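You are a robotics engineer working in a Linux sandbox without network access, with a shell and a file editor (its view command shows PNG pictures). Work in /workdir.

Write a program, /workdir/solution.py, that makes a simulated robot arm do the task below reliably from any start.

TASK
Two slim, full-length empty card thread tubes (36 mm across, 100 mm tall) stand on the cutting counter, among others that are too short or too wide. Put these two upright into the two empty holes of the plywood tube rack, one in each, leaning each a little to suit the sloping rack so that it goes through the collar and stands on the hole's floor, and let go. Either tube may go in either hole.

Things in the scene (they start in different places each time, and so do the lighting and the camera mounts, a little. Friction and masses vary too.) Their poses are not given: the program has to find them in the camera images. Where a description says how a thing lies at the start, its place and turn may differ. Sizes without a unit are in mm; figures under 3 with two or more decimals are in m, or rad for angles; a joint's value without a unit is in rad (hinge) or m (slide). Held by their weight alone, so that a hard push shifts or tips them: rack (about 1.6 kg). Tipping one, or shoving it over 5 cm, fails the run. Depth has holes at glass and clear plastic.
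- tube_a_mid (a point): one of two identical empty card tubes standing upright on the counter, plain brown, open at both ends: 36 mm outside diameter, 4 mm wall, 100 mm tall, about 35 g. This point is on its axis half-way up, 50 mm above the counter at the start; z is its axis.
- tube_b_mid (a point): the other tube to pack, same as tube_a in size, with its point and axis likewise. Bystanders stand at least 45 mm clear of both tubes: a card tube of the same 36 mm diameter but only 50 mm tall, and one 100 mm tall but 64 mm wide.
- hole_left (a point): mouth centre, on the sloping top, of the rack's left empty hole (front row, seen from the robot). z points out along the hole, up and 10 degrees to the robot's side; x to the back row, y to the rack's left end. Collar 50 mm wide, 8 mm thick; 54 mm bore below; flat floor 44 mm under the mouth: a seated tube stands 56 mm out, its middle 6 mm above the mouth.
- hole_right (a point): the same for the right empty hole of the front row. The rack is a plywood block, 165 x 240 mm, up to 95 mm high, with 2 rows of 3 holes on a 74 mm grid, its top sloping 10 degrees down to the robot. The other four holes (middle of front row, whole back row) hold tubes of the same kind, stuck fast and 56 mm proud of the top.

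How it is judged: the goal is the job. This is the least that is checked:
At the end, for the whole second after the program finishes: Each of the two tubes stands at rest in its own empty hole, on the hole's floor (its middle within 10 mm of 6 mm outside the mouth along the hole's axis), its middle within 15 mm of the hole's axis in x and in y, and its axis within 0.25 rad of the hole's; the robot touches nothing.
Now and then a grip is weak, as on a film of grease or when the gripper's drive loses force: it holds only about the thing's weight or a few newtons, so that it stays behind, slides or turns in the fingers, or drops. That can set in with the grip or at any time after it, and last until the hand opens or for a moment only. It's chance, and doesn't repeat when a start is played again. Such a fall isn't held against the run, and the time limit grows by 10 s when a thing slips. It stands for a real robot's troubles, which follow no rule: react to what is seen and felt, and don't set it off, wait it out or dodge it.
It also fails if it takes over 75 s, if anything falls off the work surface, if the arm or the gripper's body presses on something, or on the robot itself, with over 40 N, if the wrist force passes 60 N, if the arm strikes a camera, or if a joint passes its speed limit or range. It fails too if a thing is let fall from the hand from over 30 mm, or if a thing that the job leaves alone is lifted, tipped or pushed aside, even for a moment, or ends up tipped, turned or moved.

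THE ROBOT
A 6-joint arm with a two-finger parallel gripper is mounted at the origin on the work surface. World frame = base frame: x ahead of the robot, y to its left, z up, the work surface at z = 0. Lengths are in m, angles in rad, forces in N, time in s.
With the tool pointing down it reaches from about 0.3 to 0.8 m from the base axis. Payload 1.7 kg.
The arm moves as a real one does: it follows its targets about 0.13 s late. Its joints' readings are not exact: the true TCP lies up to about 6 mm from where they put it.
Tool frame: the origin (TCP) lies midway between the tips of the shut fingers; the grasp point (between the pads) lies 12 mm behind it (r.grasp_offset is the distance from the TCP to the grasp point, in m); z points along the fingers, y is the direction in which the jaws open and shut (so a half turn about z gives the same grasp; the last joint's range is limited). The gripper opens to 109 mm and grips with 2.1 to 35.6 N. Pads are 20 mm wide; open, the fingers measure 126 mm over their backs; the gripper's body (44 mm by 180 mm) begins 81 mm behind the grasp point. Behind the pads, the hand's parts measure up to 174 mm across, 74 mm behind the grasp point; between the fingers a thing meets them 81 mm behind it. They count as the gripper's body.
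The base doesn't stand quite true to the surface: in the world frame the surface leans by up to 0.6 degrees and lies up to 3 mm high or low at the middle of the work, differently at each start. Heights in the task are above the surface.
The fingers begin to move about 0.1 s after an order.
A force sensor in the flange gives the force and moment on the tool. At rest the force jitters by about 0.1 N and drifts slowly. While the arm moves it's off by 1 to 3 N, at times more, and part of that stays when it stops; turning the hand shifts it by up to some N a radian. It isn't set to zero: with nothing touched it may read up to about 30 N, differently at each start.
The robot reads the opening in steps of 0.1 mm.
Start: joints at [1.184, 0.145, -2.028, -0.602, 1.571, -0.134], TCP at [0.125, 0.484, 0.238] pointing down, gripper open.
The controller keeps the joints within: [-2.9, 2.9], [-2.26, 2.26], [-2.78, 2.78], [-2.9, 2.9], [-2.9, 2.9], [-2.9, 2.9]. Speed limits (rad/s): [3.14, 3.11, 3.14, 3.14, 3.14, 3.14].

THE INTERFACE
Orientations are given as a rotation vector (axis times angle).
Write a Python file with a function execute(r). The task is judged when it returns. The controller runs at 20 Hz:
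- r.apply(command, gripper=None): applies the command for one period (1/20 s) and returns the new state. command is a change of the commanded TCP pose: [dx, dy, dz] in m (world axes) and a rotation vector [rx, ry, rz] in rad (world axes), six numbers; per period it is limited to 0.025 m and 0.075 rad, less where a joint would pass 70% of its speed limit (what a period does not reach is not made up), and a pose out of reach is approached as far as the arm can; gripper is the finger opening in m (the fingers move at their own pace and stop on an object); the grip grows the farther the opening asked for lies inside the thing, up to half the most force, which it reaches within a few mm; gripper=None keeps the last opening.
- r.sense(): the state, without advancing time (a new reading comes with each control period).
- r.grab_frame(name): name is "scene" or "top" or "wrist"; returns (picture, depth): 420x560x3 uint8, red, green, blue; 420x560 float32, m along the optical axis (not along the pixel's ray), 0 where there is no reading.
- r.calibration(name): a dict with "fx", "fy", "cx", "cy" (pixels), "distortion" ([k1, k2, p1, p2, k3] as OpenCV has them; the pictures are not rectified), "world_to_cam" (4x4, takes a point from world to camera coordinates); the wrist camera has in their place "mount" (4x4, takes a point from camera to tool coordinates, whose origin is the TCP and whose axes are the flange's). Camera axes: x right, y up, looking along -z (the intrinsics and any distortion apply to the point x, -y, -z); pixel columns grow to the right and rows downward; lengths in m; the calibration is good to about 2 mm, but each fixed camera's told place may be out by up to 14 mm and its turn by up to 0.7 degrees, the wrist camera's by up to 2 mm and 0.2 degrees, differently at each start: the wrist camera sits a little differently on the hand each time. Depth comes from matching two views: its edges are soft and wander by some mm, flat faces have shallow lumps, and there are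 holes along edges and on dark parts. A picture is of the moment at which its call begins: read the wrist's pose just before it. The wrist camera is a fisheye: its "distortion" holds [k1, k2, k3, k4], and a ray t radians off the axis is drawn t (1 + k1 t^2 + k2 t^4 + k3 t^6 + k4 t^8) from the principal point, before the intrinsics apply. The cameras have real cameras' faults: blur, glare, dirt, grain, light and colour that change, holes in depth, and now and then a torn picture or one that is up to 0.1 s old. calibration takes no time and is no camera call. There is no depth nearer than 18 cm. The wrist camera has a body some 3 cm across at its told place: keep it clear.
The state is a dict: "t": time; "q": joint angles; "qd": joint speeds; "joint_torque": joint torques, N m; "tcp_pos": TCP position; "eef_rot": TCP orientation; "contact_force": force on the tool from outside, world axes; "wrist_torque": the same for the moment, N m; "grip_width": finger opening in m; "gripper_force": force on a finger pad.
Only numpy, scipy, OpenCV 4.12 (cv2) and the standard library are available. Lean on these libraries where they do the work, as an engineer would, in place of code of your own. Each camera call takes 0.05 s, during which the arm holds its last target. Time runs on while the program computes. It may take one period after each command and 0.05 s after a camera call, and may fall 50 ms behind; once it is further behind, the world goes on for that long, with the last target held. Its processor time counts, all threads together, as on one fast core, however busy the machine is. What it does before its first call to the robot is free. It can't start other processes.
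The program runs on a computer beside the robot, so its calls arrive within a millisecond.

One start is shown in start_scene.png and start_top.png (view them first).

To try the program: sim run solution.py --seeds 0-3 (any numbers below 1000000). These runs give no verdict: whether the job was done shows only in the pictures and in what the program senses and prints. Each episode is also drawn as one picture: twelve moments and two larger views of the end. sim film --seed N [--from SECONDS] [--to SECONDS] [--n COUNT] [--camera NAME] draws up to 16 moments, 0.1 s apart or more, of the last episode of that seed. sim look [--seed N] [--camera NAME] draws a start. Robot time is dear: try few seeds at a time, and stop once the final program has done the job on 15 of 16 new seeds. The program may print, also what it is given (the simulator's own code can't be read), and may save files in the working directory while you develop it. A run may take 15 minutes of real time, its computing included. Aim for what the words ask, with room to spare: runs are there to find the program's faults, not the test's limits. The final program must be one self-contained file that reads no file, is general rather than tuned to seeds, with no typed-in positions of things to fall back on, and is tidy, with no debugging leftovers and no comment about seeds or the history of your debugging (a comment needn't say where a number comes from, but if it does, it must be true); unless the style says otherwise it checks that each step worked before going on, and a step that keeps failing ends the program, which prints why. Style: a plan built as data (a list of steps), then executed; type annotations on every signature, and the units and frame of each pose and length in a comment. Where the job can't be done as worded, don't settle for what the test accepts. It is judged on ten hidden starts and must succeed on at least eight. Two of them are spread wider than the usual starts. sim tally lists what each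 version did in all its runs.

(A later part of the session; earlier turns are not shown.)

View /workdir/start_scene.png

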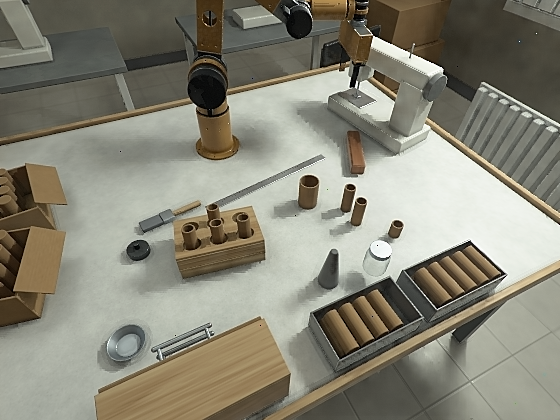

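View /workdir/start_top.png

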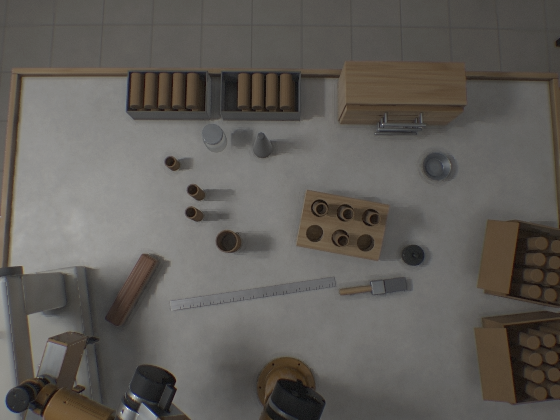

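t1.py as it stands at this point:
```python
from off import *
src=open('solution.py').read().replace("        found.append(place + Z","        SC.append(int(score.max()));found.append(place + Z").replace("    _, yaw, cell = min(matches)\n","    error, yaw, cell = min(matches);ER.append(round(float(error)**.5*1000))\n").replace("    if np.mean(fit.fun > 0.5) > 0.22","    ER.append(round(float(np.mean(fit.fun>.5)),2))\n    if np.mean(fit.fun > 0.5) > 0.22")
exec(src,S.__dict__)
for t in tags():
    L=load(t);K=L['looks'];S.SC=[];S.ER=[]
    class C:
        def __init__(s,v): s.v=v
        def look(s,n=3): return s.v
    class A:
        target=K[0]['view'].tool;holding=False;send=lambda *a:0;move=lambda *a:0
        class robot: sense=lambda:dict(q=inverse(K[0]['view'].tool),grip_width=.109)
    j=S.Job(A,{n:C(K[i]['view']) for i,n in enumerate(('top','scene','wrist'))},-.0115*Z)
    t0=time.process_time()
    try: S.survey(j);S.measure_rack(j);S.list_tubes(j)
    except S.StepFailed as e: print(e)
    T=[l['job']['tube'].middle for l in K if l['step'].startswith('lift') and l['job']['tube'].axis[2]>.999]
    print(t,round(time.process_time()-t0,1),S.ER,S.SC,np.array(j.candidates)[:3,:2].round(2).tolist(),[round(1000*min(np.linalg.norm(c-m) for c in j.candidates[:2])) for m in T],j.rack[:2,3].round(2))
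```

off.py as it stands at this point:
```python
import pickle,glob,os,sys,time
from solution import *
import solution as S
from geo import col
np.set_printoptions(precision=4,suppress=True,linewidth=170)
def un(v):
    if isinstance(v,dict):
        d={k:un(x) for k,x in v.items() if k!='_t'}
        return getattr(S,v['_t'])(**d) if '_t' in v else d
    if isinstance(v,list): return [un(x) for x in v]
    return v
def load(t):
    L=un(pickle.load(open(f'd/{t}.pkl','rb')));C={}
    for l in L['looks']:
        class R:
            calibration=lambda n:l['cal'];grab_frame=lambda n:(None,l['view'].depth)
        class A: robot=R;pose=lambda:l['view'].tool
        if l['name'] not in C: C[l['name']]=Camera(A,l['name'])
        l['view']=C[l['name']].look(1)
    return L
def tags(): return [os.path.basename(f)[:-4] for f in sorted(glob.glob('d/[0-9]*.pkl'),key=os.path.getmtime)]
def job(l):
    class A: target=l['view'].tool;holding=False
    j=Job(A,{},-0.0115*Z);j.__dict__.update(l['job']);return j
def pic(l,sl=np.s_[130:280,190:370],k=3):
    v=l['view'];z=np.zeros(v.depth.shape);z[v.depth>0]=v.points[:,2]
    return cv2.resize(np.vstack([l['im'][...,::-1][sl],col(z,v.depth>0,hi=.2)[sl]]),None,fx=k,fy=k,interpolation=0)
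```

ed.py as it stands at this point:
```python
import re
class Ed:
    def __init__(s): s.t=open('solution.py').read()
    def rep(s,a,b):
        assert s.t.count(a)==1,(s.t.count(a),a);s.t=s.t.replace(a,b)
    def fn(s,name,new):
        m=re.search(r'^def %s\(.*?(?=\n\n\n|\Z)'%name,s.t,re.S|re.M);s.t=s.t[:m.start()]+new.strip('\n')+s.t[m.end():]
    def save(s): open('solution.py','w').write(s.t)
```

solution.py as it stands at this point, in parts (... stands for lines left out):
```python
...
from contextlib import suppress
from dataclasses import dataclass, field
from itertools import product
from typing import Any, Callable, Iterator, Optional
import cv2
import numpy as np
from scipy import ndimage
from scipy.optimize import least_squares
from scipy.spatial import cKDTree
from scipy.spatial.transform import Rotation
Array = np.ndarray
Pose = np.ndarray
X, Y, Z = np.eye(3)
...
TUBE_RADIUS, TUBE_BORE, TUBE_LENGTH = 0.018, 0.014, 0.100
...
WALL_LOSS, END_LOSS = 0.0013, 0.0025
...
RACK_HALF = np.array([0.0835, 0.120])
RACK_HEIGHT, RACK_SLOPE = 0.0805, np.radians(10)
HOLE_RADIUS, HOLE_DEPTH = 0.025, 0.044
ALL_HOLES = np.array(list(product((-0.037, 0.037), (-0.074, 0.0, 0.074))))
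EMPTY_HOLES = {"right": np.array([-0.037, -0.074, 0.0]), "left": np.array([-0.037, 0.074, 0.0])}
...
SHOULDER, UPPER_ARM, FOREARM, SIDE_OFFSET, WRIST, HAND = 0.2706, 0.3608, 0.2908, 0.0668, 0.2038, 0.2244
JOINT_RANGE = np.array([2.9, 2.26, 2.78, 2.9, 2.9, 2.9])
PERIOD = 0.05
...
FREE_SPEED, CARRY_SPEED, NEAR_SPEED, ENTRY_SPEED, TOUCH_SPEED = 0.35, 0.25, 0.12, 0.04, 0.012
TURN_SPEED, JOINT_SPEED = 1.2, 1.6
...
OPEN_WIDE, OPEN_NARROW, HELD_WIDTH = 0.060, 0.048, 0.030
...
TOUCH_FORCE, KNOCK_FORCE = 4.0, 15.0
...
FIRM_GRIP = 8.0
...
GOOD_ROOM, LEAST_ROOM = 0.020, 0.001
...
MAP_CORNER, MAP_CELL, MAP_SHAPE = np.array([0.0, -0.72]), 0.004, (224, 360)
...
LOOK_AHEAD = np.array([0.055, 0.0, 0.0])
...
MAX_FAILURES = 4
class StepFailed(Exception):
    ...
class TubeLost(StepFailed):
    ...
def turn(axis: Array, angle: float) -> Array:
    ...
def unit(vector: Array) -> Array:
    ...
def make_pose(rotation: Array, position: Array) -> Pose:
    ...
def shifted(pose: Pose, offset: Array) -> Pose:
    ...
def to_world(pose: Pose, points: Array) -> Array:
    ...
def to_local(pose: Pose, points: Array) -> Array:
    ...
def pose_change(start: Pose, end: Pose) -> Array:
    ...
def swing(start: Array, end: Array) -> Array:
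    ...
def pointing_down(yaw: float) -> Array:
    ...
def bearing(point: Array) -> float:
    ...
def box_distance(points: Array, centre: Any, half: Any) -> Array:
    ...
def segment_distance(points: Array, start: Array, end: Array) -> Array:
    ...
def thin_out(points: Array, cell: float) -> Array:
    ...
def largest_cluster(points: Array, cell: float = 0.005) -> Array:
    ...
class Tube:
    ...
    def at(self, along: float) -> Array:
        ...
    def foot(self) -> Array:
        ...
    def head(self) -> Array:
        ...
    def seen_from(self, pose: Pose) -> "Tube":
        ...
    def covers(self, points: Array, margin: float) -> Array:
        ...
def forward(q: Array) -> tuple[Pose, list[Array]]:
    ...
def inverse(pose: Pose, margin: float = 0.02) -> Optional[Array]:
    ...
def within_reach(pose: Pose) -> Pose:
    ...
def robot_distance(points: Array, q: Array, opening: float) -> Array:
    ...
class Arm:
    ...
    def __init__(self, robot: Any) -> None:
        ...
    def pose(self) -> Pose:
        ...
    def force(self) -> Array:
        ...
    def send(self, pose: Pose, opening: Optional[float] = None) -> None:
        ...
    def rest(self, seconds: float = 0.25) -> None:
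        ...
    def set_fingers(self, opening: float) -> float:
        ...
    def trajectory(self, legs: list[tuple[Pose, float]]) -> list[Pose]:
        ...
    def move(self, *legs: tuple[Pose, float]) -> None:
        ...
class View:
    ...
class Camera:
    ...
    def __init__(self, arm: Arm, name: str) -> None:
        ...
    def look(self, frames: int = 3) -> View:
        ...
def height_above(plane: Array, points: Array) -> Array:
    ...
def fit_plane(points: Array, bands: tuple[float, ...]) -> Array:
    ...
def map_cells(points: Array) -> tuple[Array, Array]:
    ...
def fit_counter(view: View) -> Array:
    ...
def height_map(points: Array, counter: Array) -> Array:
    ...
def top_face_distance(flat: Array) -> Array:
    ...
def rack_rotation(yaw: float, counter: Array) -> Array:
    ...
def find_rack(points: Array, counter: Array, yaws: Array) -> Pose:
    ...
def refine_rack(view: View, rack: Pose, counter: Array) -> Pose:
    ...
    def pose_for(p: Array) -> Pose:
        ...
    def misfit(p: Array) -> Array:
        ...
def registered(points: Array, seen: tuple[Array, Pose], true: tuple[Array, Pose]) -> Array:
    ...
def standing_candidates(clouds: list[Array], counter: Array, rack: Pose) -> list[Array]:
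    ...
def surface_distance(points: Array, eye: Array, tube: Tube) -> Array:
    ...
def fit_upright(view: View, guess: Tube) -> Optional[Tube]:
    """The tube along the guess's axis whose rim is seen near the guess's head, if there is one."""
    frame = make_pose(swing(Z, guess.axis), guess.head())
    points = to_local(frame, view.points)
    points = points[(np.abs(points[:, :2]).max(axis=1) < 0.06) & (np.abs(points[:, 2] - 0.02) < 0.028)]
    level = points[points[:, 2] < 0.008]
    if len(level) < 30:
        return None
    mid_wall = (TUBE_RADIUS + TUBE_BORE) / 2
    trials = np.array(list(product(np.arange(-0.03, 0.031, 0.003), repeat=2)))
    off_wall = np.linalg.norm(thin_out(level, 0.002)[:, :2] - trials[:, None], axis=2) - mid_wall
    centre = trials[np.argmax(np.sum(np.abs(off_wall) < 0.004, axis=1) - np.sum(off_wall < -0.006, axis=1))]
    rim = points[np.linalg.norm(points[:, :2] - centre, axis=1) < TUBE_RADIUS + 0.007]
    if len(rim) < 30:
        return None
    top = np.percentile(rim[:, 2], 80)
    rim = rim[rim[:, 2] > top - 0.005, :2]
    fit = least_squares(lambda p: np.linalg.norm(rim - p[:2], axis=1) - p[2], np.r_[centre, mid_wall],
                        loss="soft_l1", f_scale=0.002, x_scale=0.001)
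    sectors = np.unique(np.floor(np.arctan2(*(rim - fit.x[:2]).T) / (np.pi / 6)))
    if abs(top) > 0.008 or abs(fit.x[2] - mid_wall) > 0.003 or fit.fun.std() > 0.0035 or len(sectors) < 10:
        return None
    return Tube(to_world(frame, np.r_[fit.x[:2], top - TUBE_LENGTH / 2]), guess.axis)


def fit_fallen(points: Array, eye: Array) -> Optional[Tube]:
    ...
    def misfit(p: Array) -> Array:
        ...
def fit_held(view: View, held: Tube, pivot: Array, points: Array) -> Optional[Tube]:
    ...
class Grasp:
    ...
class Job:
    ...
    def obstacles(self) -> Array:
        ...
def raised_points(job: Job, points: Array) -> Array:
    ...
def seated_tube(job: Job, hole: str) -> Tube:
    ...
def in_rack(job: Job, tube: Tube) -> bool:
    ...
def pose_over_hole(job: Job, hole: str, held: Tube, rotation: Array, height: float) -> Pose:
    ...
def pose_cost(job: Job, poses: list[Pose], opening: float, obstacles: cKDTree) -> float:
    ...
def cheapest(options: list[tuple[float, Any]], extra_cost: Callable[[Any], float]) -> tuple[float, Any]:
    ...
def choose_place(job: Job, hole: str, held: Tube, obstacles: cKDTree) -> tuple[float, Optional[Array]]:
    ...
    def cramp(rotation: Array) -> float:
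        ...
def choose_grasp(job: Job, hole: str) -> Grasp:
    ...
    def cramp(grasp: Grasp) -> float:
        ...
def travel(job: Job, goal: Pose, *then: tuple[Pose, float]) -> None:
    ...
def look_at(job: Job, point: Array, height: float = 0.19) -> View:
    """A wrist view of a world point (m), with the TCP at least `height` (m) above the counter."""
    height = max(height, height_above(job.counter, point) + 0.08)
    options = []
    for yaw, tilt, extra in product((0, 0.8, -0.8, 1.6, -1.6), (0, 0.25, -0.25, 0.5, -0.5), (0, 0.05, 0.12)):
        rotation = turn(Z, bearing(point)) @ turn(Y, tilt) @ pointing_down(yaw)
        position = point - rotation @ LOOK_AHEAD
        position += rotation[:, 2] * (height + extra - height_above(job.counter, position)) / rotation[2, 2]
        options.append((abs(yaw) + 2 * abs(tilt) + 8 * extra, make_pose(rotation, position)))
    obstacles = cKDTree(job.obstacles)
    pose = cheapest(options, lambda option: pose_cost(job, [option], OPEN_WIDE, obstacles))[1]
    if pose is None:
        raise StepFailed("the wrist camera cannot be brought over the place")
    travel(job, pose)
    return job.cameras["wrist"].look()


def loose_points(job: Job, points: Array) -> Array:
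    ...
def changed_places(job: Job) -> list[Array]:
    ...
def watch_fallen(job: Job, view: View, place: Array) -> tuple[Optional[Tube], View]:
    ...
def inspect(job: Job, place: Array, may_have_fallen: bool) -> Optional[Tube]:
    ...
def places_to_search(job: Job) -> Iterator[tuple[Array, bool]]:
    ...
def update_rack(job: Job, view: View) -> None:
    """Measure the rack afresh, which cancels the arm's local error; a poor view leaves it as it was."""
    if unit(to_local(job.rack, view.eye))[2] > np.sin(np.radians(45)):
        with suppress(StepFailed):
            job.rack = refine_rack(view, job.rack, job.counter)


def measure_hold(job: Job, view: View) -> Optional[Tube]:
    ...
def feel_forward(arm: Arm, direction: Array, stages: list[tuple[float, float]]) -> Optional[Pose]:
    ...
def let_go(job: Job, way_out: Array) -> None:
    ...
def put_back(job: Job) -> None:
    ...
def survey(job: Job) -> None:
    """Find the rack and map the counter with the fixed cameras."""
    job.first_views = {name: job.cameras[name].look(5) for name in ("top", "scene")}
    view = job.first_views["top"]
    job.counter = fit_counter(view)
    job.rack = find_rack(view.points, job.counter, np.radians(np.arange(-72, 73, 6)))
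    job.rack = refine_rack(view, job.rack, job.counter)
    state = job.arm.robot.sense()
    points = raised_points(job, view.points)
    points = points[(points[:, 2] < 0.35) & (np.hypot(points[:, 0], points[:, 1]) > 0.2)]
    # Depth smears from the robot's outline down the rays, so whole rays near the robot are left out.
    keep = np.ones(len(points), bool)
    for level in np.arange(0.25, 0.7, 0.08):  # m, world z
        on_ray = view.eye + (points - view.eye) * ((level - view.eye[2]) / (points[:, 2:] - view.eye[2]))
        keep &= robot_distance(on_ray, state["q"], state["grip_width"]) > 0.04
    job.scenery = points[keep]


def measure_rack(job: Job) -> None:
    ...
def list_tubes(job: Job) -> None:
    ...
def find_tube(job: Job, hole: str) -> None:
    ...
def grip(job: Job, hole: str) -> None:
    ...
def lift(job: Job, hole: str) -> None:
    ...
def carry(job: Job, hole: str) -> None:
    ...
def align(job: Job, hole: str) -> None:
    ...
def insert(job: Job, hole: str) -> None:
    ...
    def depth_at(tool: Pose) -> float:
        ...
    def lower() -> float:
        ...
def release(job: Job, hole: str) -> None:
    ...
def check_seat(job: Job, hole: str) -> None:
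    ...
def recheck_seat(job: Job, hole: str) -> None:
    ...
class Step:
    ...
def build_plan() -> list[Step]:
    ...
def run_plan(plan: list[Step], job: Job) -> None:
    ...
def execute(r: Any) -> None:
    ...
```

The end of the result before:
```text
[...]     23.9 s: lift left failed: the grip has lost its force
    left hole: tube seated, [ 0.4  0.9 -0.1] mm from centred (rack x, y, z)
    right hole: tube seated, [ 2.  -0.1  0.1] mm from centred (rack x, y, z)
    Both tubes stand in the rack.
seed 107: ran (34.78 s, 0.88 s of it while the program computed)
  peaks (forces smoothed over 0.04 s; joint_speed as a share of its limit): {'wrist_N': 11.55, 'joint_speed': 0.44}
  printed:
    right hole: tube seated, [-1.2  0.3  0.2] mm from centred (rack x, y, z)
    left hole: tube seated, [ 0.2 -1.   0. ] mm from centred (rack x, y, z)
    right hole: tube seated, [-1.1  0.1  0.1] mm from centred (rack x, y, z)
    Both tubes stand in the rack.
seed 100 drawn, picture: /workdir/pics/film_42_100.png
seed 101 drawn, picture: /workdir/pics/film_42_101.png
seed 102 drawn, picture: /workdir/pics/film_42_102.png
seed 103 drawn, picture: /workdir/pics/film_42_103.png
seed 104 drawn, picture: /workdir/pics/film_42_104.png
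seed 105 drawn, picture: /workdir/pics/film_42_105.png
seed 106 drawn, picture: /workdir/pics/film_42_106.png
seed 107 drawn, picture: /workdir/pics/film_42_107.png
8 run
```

```bash
cd /workdir; (cat solution.py tail.py; echo "MAX_FAILURES=1") > dev.py; sim run dev.py --seeds 102 | cut -c1-200; OMP_NUM_THREADS=1 python3 t1.py | tail -1; python3 -c "
from off import *
L=load(tags()[-1]);print(L['looks'][3]['job']['candidates'])
for i,l in enumerate(L['looks']): print(i,l['step'],l['name'],l['view'].tool[:3,3])
K=L['looks']
a=np.hstack([pic(K[0],np.s_[110:260,140:320],2),pic(K[1],np.s_[140:290,240:420],2),pic(K[2],np.s_[100:250,130:310],2),pic(K[3],np.s_[100:250,190:370],2),pic(K[7],np.s_[100:250,190:370],2)])
b=np.hstack([pic(l,np.s_[100:250,190:370],2) for l in K[8:13]])
cv2.imwrite('m.png',np.vstack([a,b]))
"
```

View /workdir/m.png

```text
seed 102: ran (39.17 s, 0.67 s of it while the program computed)
  peaks (forces smoothed over 0.04 s; joint_speed as a share of its limit): {'wrist_N': 5.96, 'joint_speed': 0.46}
  printed:
    right hole: tube seated, [-2.1 -0.6  0.1] mm from centred (rack x, y, z)
    37.9 s: find_tube left failed: no slim, full-length tube was found
    Stopping with the job unfinished: find_tube left failed 1 times (no slim, full-length tube was found).
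    tag 44329 end 37.9 surve@0.1 measu@0.8 list_@4.0 find_@4.1 grip@8.5 lift@11.0 carry@11.9 align@17.0 inser@18.2 relea@20.7 check@22.1 find_@24.3
seed 102 drawn, picture: /workdir/pics/film_43_102.png
1 run
44329 0.5 [19, 0.1, 22, 0.04, 27] [68, 67, 10, 9, 9, 8] [[0.43, 0.36], [0.5, 0.16], [0.82, 0.0]] [7] [ 0.56 -0.29]
[array([0.432 , 0.356 , 0.0448]), array([0.496 , 0.156 , 0.0465]), array([0.82  , 0.004 , 0.0497]), array([0.664 , 0.184 , 0.0475]), array([0.748, 0.2  , 0.048]), array([0.604 , 0.16  , 0.0472])]
0 survey top [0.1249 0.4837 0.2377]
1 survey scene [0.1248 0.4837 0.2377]
2 measure_rack wrist [ 0.5207 -0.2519  0.2541]
3 find_tube right wrist [0.3911 0.3214 0.1879]
4 find_tube right wrist [0.4432 0.1409 0.1861]
5 lift right wrist [0.4996 0.1596 0.0815]
6 align right wrist [ 0.515  -0.3691  0.1772]
7 align right wrist [ 0.5168 -0.3694  0.1436]
8 check_seat right wrist [ 0.4749 -0.3389  0.2072]
9 find_tube left wrist [0.3897 0.3219 0.1879]
10 find_tube left wrist [0.7647 0.0041 0.1875]
11 find_tube left wrist [0.6121 0.1686 0.1892]
12 find_tube left wrist [0.6947 0.1861 0.1881]
13 find_tube left wrist [0.5515 0.1478 0.1884]
14 find_tube left wrist [ 0.5102 -0.2637  0.3007]
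15 find_tube left top [ 0.5104 -0.2638  0.3004]
16 find_tube left scene [ 0.5105 -0.2639  0.3001]
17 find_tube left wrist [ 0.2717 -0.5058  0.2998]
18 find_tube left top [ 0.2717 -0.5059  0.3   ]
19 find_tube left scene [ 0.2718 -0.506   0.3001]
```

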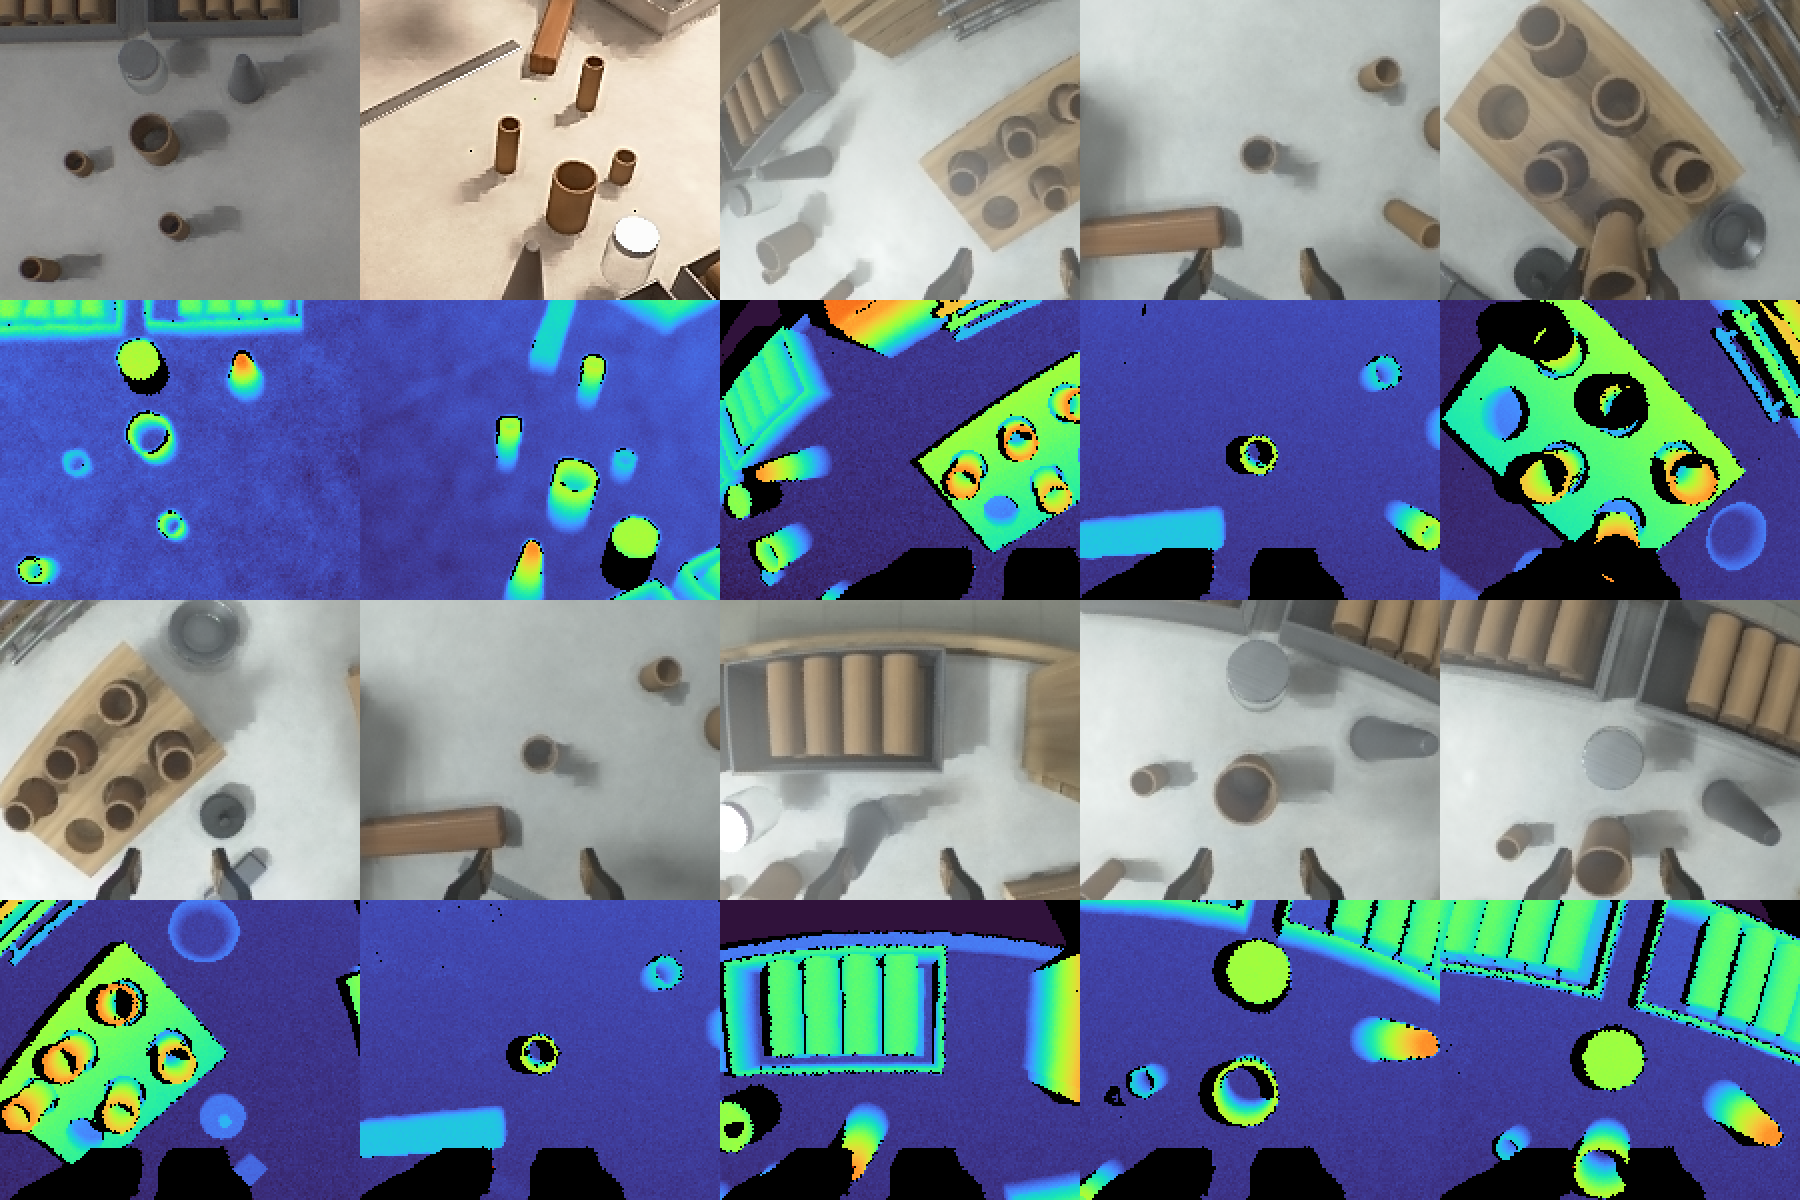

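```bash
cd /workdir; cat > t3.py <<'E'
from off import *
src=open('solution.py').read().replace("    if abs(top) > 0.0","    ER.append((top*1000,fit.x[2]*1000,fit.fun.std()*1000,len(sectors),len(rim)))\n    if abs(top) > 0.0")
exec(src,S.__dict__)
good=[];old=[];seat=[];hold=[]
for t in tags():
    L=load(t)
    for l in L['looks']:
        v=l['view'];j=job(l)
        if l['name']!='wrist': continue
        if l['step'].startswith('find') and j.tube is None and v.tool[2,3]<.26:
            p=min(j.candidates,key=lambda c:np.linalg.norm(c[:2]-to_world(v.tool,LOOK_AHEAD)[:2]));o=[]
            for c in (j.counter,fit_counter(v)):
                S.ER=[];r=S.fit_upright(v,Tube(p+Z*(.05-height_above(c,p)),unit(np.r_[-c[:2],1])));o.append((r is not None,np.round(S.ER,1)))
            if o[1][0]: good.append(o[1][1][0]);old+=list(o[0][1])
            if not(o[0][0] and o[1][0]): print(t,p,o,height_above(fit_counter(v),p)-height_above(j.counter,p))
        if l['step'].startswith('check'):
            S.ER=[];S.fit_upright(v,seated_tube(j,l['step'].split()[1]));seat+=S.ER
        if l['step'].startswith('lift'):
            h=measure_hold(j,v);hold.append(None if h is None else round(float(np.linalg.norm(h.foot()-j.held.foot()))*1000,1))
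for a in(old,good,seat):print(len(a),np.min(a,0),np.max(a,0))
print(hold)
E
python3 t3.py
```

```text
44329 [0.432  0.356  0.0448] [(False, array([[ 9.1, 15.4,  1.1, 12. , 93. ]])), (True, array([[ 0.4, 15.4,  1.1, 12. , 93. ]]))] -0.008532530310927343
44329 [0.432  0.356  0.0448] [(False, array([[ 9.2, 15.4,  1. , 12. , 88. ]])), (True, array([[ 0.4, 15.4,  1. , 12. , 88. ]]))] -0.008691831418425118
44329 [0.82   0.004  0.0497] [(False, array([], dtype=float64)), (False, array([], dtype=float64))] -0.0023894865133555973
44329 [0.664  0.184  0.0475] [(False, array([[ 5.4, 28.1,  1.1,  6. , 64. ]])), (False, array([[ 0.3, 27.7,  1.1,  6. , 62. ]]))] -0.005247419620507385
44329 [0.748 0.2   0.048] [(False, array([[ -4.5,  17.4,   5.9,  12. , 516. ]])), (False, array([], dtype=float64))] -0.004916124092442235
44329 [0.604  0.16   0.0472] [(False, array([[ 5.9, 28.4,  1.2,  5. , 74. ]])), (False, array([[ 0.4, 28.4,  1.2,  5. , 74. ]]))] -0.0051868262770653414
45 [-0.4 15.2  1.  12.  76. ] [  9.2  15.8   1.2  12.  102. ]
45 [-0.4 15.2  1.  12.  76. ] [  0.7  15.8   1.2  12.  102. ]
62 [-2.0063 15.4142  1.0396 12.     96.    ] [  3.2083  15.9362   1.3599  12.     129.    ]
[1.7, 1.6, 1.7, 1.7, 0.8, 0.9, 0.3, 1.5, 15.3, 0.9, 2.4, 2.4, 0.0, 1.4, 2.8, 27.4, 1.5, 2.2, 2.3, 0.0, 2.7, 0.0, 2.4, 0.7, 1.9, 1.9, 1.9, 2.7, 2.1, 0.3, 1.4, 14.9, 1.6, 0.8, 0.8, 1.7, 0.2, 1.0, 2.7, 1.4, 0.1, 0.9, 1.0, 3.4, 2.4, 1.0, 1.0, 1.6, 3.1, 1.3]
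```

```bash
cd /workdir; python3 - <<'E'
from ed import Ed
e=Ed()
e.rep('''    travel(job, pose)
    return job.cameras["wrist"].look()
''','''    travel(job, pose)
    view = job.cameras["wrist"].look()
    job.counter = fit_counter(view)  # the arm's error, and with it the plane, differs from place to place
    return view
''')
e.rep("job.rack = refine_rack(view, job.rack, job.counter)\n\n\ndef measure_hold","job.rack = refine_rack(view, job.rack, fit_counter(view))\n\n\ndef measure_hold")
e.rep("level = points[points[:, 2] < 0.008]","level = points[points[:, 2] < 0.012]")
e.rep("abs(top) > 0.008","abs(top) > 0.012")
e.save()
E
sim run solution.py --seeds 200-207 | cut -c1-170
```

```text
seed 200: ran (41.23 s, 1.23 s of it while the program computed)
  peaks (forces smoothed over 0.04 s; joint_speed as a share of its limit): {'wrist_N': 16.28, 'joint_speed': 0.45}
  printed:
    right hole: tube seated, [-0.4 -0.3 -0.2] mm from centred (rack x, y, z)
    22.7 s: lift left failed: the tube slid or turned in the fingers
    left hole: tube seated, [ 2.4  1.7 -0.4] mm from centred (rack x, y, z)
    right hole: tube seated, [-0.1 -0.7 -0.3] mm from centred (rack x, y, z)
    Both tubes stand in the rack.
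seed 201: ran (39.18 s, 0.82 s of it while the program computed)
  peaks (forces smoothed over 0.04 s; joint_speed as a share of its limit): {'wrist_N': 12.68, 'joint_speed': 0.4}
  printed:
    right hole: tube seated, [-0.4  0.1 -0.3] mm from centred (rack x, y, z)
    left hole: tube seated, [-0.   0.  -0.2] mm from centred (rack x, y, z)
    right hole: tube seated, [-0.2  0.2 -0.1] mm from centred (rack x, y, z)
    Both tubes stand in the rack.
seed 202: ran (37.45 s, 0.95 s of it while the program computed)
  peaks (forces smoothed over 0.04 s; joint_speed as a share of its limit): {'wrist_N': 13.43, 'joint_speed': 0.38}
  printed:
    right hole: tube seated, [ 0.1  0.4 -0.1] mm from centred (rack x, y, z)
    left hole: tube seated, [-2.  -1.1  0.1] mm from centred (rack x, y, z)
    right hole: tube seated, [ 0.3 -0.  -0. ] mm from centred (rack x, y, z)
    Both tubes stand in the rack.
seed 203: ran (35.36 s, 0.96 s of it while the program computed)
  peaks (forces smoothed over 0.04 s; joint_speed as a share of its limit): {'wrist_N': 8.53, 'joint_speed': 0.39}
  printed:
    right hole: tube seated, [ 0.3 -0.4  0.1] mm from centred (rack x, y, z)
    left hole: tube seated, [ 0.8 -0.6  0.1] mm from centred (rack x, y, z)
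    right hole: tube seated, [ 0.9 -0.6 -0.1] mm from centred (rack x, y, z)
    Both tubes stand in the rack.
seed 204: ran (38.25 s, 0.85 s of it while the program computed)
  peaks (forces smoothed over 0.04 s; joint_speed as a share of its limit): {'wrist_N': 14.45, 'joint_speed': 0.48}
  printed:
    right hole: tube seated, [ 1.5  0.5 -0.1] mm from centred (rack x, y, z)
    left hole: tube seated, [-0.3  0.3 -0.2] mm from centred (rack x, y, z)
    right hole: tube seated, [ 1.8  0.3 -0.2] mm from centred (rack x, y, z)
    Both tubes stand in the rack.
seed 205: ran (35.59 s, 0.84 s of it while the program computed)
  peaks (forces smoothed over 0.04 s; joint_speed as a share of its limit): {'wrist_N': 14.77, 'joint_speed': 0.37}
  printed:
    right hole: tube seated, [-0.1 -0.5 -0. ] mm from centred (rack x, y, z)
    left hole: tube seated, [-1.   0.  -0.1] mm from centred (rack x, y, z)
    right hole: tube seated, [ 0.1 -0.6  0.1] mm from centred (rack x, y, z)
    Both tubes stand in the rack.
seed 206: ran (35.14 s, 0.74 s of it while the program computed)
  peaks (forces smoothed over 0.04 s; joint_speed as a share of its limit): {'wrist_N': 10.53, 'joint_speed': 0.37}
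  printed:
    right hole: tube seated, [ 0.2 -0.8  0.1] mm from centred (rack x, y, z)
    left hole: tube seated, [ 0.3  0.4 -0. ] mm from centred (rack x, y, z)
    right hole: tube seated, [ 0.3 -1.1 -0. ] mm from centred (rack x, y, z)
    Both tubes stand in the rack.
seed 207: ran (33.81 s, 0.91 s of it while the program computed)
  peaks (forces smoothed over 0.04 s; joint_speed as a share of its limit): {'wrist_N': 8.81, 'joint_speed': 0.36}
  printed:
    right hole: tube seated, [-1.8  0.1 -0.2] mm from centred (rack x, y, z)
    left hole: tube seated, [3.  0.2 0.2] mm from centred (rack x, y, z)
    right hole: tube seated, [-1.5  0.   0.1] mm from centred (rack x, y, z)
    Both tubes stand in the rack.
seed 200 drawn, picture: /workdir/pics/film_51_200.png
seed 201 drawn, picture: /workdir/pics/film_51_201.png
seed 202 drawn, picture: /workdir/pics/film_51_202.png
seed 203 drawn, picture: /workdir/pics/film_51_203.png
seed 204 drawn, picture: /workdir/pics/film_51_204.png
seed 205 drawn, picture: /workdir/pics/film_51_205.png
seed 206 drawn, picture: /workdir/pics/film_51_206.png
seed 207 drawn, picture: /workdir/pics/film_51_207.png
8 run
```

```bash
cd /workdir; sim run solution.py --seeds 208-215 | cut -c1-170; sim tally; python3 -c "
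import cv2,glob,numpy as np
for k,n in ((200,'m.png'),(208,'m2.png')):
    T=[]
    for s in range(k,k+8):
        im=cv2.imread(glob.glob(f'pics/film_*_{s}.png')[0])
        T.append(np.hstack([cv2.resize(im[50:200,40:260],None,fx=2,fy=2),cv2.resize(im[500:650,940:1160],None,fx=2,fy=2)]))
    cv2.imwrite(n,np.vstack([np.hstack(T[i:i+2]) for i in range(0,8,2)]))
"
```

View /workdir/m.png

View /workdir/m2.png

```text
seed 208: ran (36.52 s, 0.77 s of it while the program computed)
  peaks (forces smoothed over 0.04 s; joint_speed as a share of its limit): {'wrist_N': 9.13, 'joint_speed': 0.47}
  printed:
    right hole: tube seated, [ 1.  -0.5 -0.3] mm from centred (rack x, y, z)
    left hole: tube seated, [ 2.  -1.9 -0. ] mm from centred (rack x, y, z)
    right hole: tube seated, [ 1.1 -0.4 -0. ] mm from centred (rack x, y, z)
    Both tubes stand in the rack.
seed 209: ran (34.57 s, 0.87 s of it while the program computed)
  peaks (forces smoothed over 0.04 s; joint_speed as a share of its limit): {'wrist_N': 9.82, 'joint_speed': 0.45}
  printed:
    right hole: tube seated, [-1.2  1.1  0.1] mm from centred (rack x, y, z)
    left hole: tube seated, [ 1.2 -0.3 -0. ] mm from centred (rack x, y, z)
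    right hole: tube seated, [-1.   1.   0.4] mm from centred (rack x, y, z)
    Both tubes stand in the rack.
seed 210: ran (36.58 s, 0.72 s of it while the program computed)
  peaks (forces smoothed over 0.04 s; joint_speed as a share of its limit): {'wrist_N': 13.09, 'joint_speed': 0.46}
  printed:
    right hole: tube seated, [-0.4 -0.9 -0.3] mm from centred (rack x, y, z)
    left hole: tube seated, [ 1.2 -0.9 -0. ] mm from centred (rack x, y, z)
    right hole: tube seated, [-0.6 -0.8  0. ] mm from centred (rack x, y, z)
    Both tubes stand in the rack.
seed 211: ran (34.52 s, 0.87 s of it while the program computed)
  peaks (forces smoothed over 0.04 s; joint_speed as a share of its limit): {'wrist_N': 10.88, 'joint_speed': 0.37}
  printed:
    right hole: tube seated, [-0.9  0.4  0.1] mm from centred (rack x, y, z)
    left hole: tube seated, [3.2 0.  0.3] mm from centred (rack x, y, z)
    right hole: tube seated, [-0.9  0.5  0.3] mm from centred (rack x, y, z)
    Both tubes stand in the rack.
seed 212: ran (35.98 s, 0.83 s of it while the program computed)
  peaks (forces smoothed over 0.04 s; joint_speed as a share of its limit): {'wrist_N': 11.59, 'joint_speed': 0.48}
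  printed:
    right hole: tube seated, [-0.7 -0.4  0.1] mm from centred (rack x, y, z)
    left hole: tube seated, [-0.4 -0.3 -0.1] mm from centred (rack x, y, z)
    right hole: tube seated, [-0.5 -0.9  0. ] mm from centred (rack x, y, z)
    Both tubes stand in the rack.
seed 213: ran (35.09 s, 0.89 s of it while the program computed)
  peaks (forces smoothed over 0.04 s; joint_speed as a share of its limit): {'wrist_N': 12.55, 'joint_speed': 0.44}
  printed:
    right hole: tube seated, [ 0.6 -0.1 -0. ] mm from centred (rack x, y, z)
    left hole: tube seated, [ 3.4  1.  -0.1] mm from centred (rack x, y, z)
    right hole: tube seated, [0.9 0.  0.2] mm from centred (rack x, y, z)
    Both tubes stand in the rack.
seed 214: ran (36.97 s, 0.87 s of it while the program computed)
  peaks (forces smoothed over 0.04 s; joint_speed as a share of its limit): {'wrist_N': 15.08, 'joint_speed': 0.44}
  printed:
    right hole: tube seated, [ 0.3 -0.5 -0.1] mm from centred (rack x, y, z)
    left hole: tube seated, [-1.1 -0.2  0. ] mm from centred (rack x, y, z)
    right hole: tube seated, [ 0.5 -0.4 -0. ] mm from centred (rack x, y, z)
    Both tubes stand in the rack.
seed 215: ran (39.75 s, 0.9 s of it while the program computed)
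  peaks (forces smoothed over 0.04 s; joint_speed as a share of its limit): {'wrist_N': 12.28, 'joint_speed': 0.38}
  printed:
    right hole: tube seated, [-3.2 -1.3 -0.1] mm from centred (rack x, y, z)
    left hole: tube seated, [-1.6 -0.2  0. ] mm from centred (rack x, y, z)
    right hole: tube seated, [-2.8 -1.2 -0. ] mm from centred (rack x, y, z)
    Both tubes stand in the rack.
seed 208 drawn, picture: /workdir/pics/film_59_208.png
seed 209 drawn, picture: /workdir/pics/film_59_209.png
seed 210 drawn, picture: /workdir/pics/film_59_210.png
seed 211 drawn, picture: /workdir/pics/film_59_211.png
seed 212 drawn, picture: /workdir/pics/film_59_212.png
seed 213 drawn, picture: /workdir/pics/film_59_213.png
seed 214 drawn, picture: /workdir/pics/film_59_214.png
seed 215 drawn, picture: /workdir/pics/film_59_215.png
8 run
versions 1-7: 13 runs
version 8, drop.py: 1 runs, on seeds 8; peak wrist force 11 N, highest fall 12 mm, largest shift of a thing to be left alone 0 mm
version 9, drop.py: 1 runs, on seeds 5; peak wrist force 28 N, highest fall 141 mm, largest shift of a thing to be left alone 0 mm
version 10, drop.py: 1 runs, on seeds 7; peak wrist force 12 N, highest fall 69 mm, largest shift of a thing to be left alone 0 mm
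version 11, drop.py: 1 runs, on seeds 11; peak wrist force 12 N, highest fall 45 mm, largest shift of a thing to be left alone 0 mm
version 12, drop.py: 1 runs, on seeds 12; peak wrist force 19 N, highest fall 96 mm, largest shift of a thing to be left alone 0 mm
version 13, drop.py: 1 runs, on seeds 5; peak wrist force 13 N, highest fall 155 mm, largest shift of a thing to be left alone 0 mm
version 14, dev.py: 10 runs, on seeds 20-29; peak wrist force 15 N, highest fall 0 mm, largest shift of a thing to be left alone 0 mm
version 15, dev.py: 4 runs, on seeds 1-2,24-25; peak wrist force 12 N, highest fall 0 mm, largest shift of a thing to be left alone 0 mm
version 16, aim.py: 1 runs, on seeds 26; peak wrist force 15 N, highest fall 0 mm, largest shift of a thing to be left alone 0 mm
version 17, solution.py: 8 runs, on seeds 100-107; peak wrist force 17 N, highest fall 0 mm, largest shift of a thing to be left alone 0 mm
version 18, dev.py: 1 runs, on seeds 102; peak wrist force 6 N, highest fall 0 mm, largest shift of a thing to be left alone 0 mm
version 19, solution.py as it stands: 16 runs, on seeds 200-215; peak wrist force 16 N, highest fall 0 mm, largest shift of a thing to be left alone 0 mm
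```

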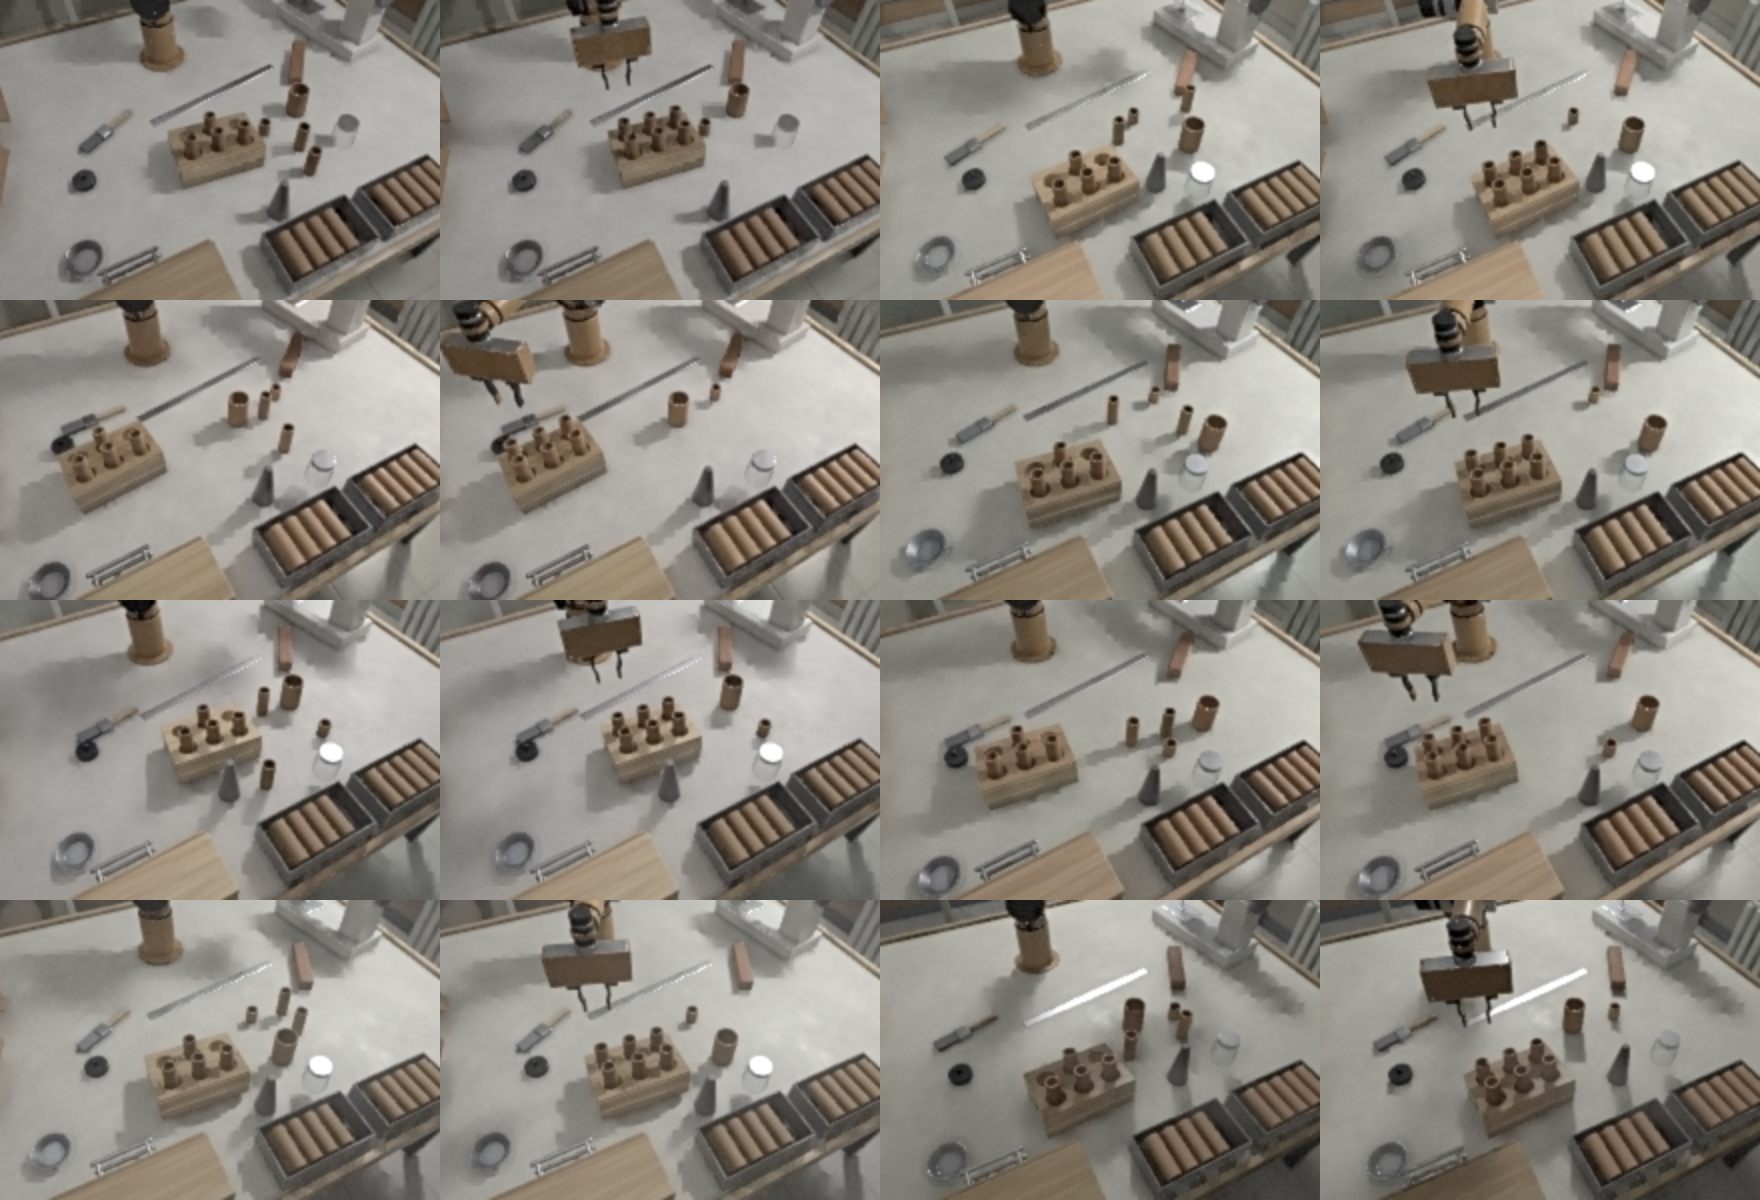

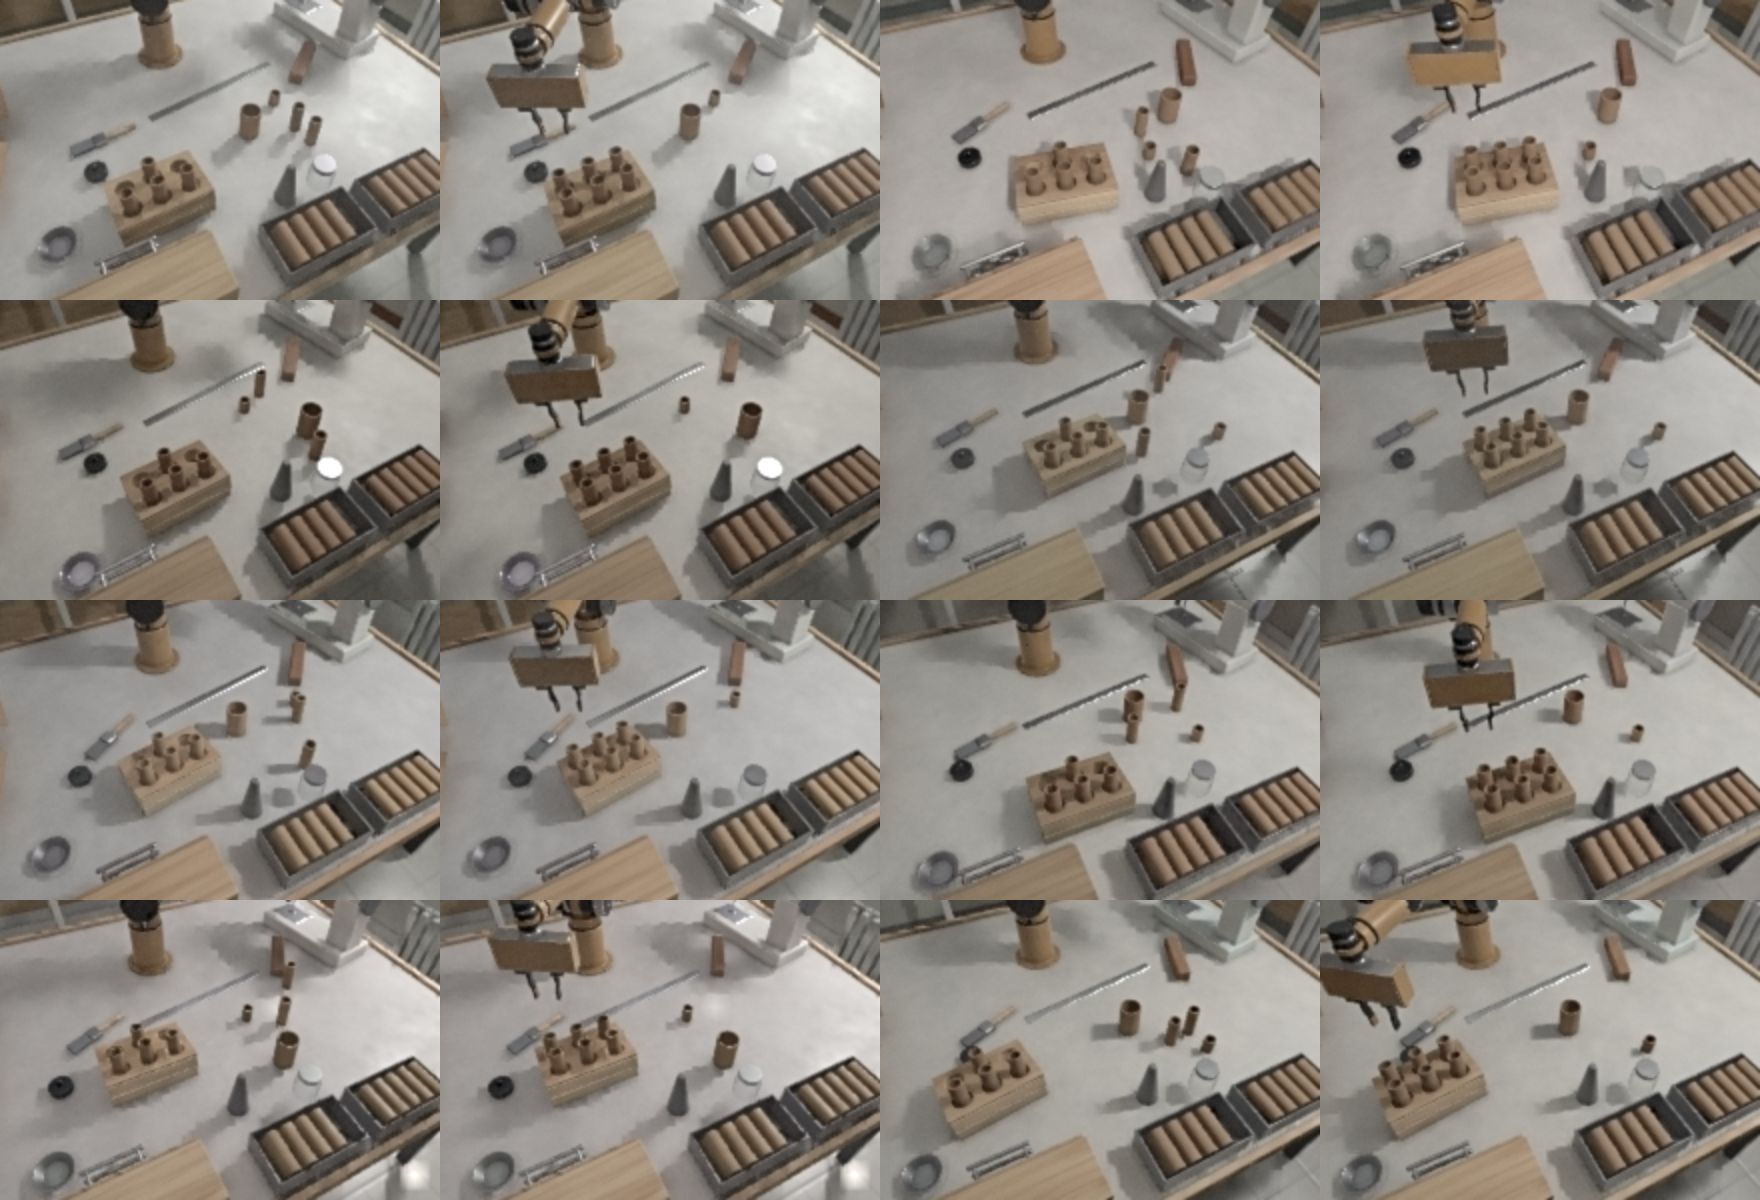

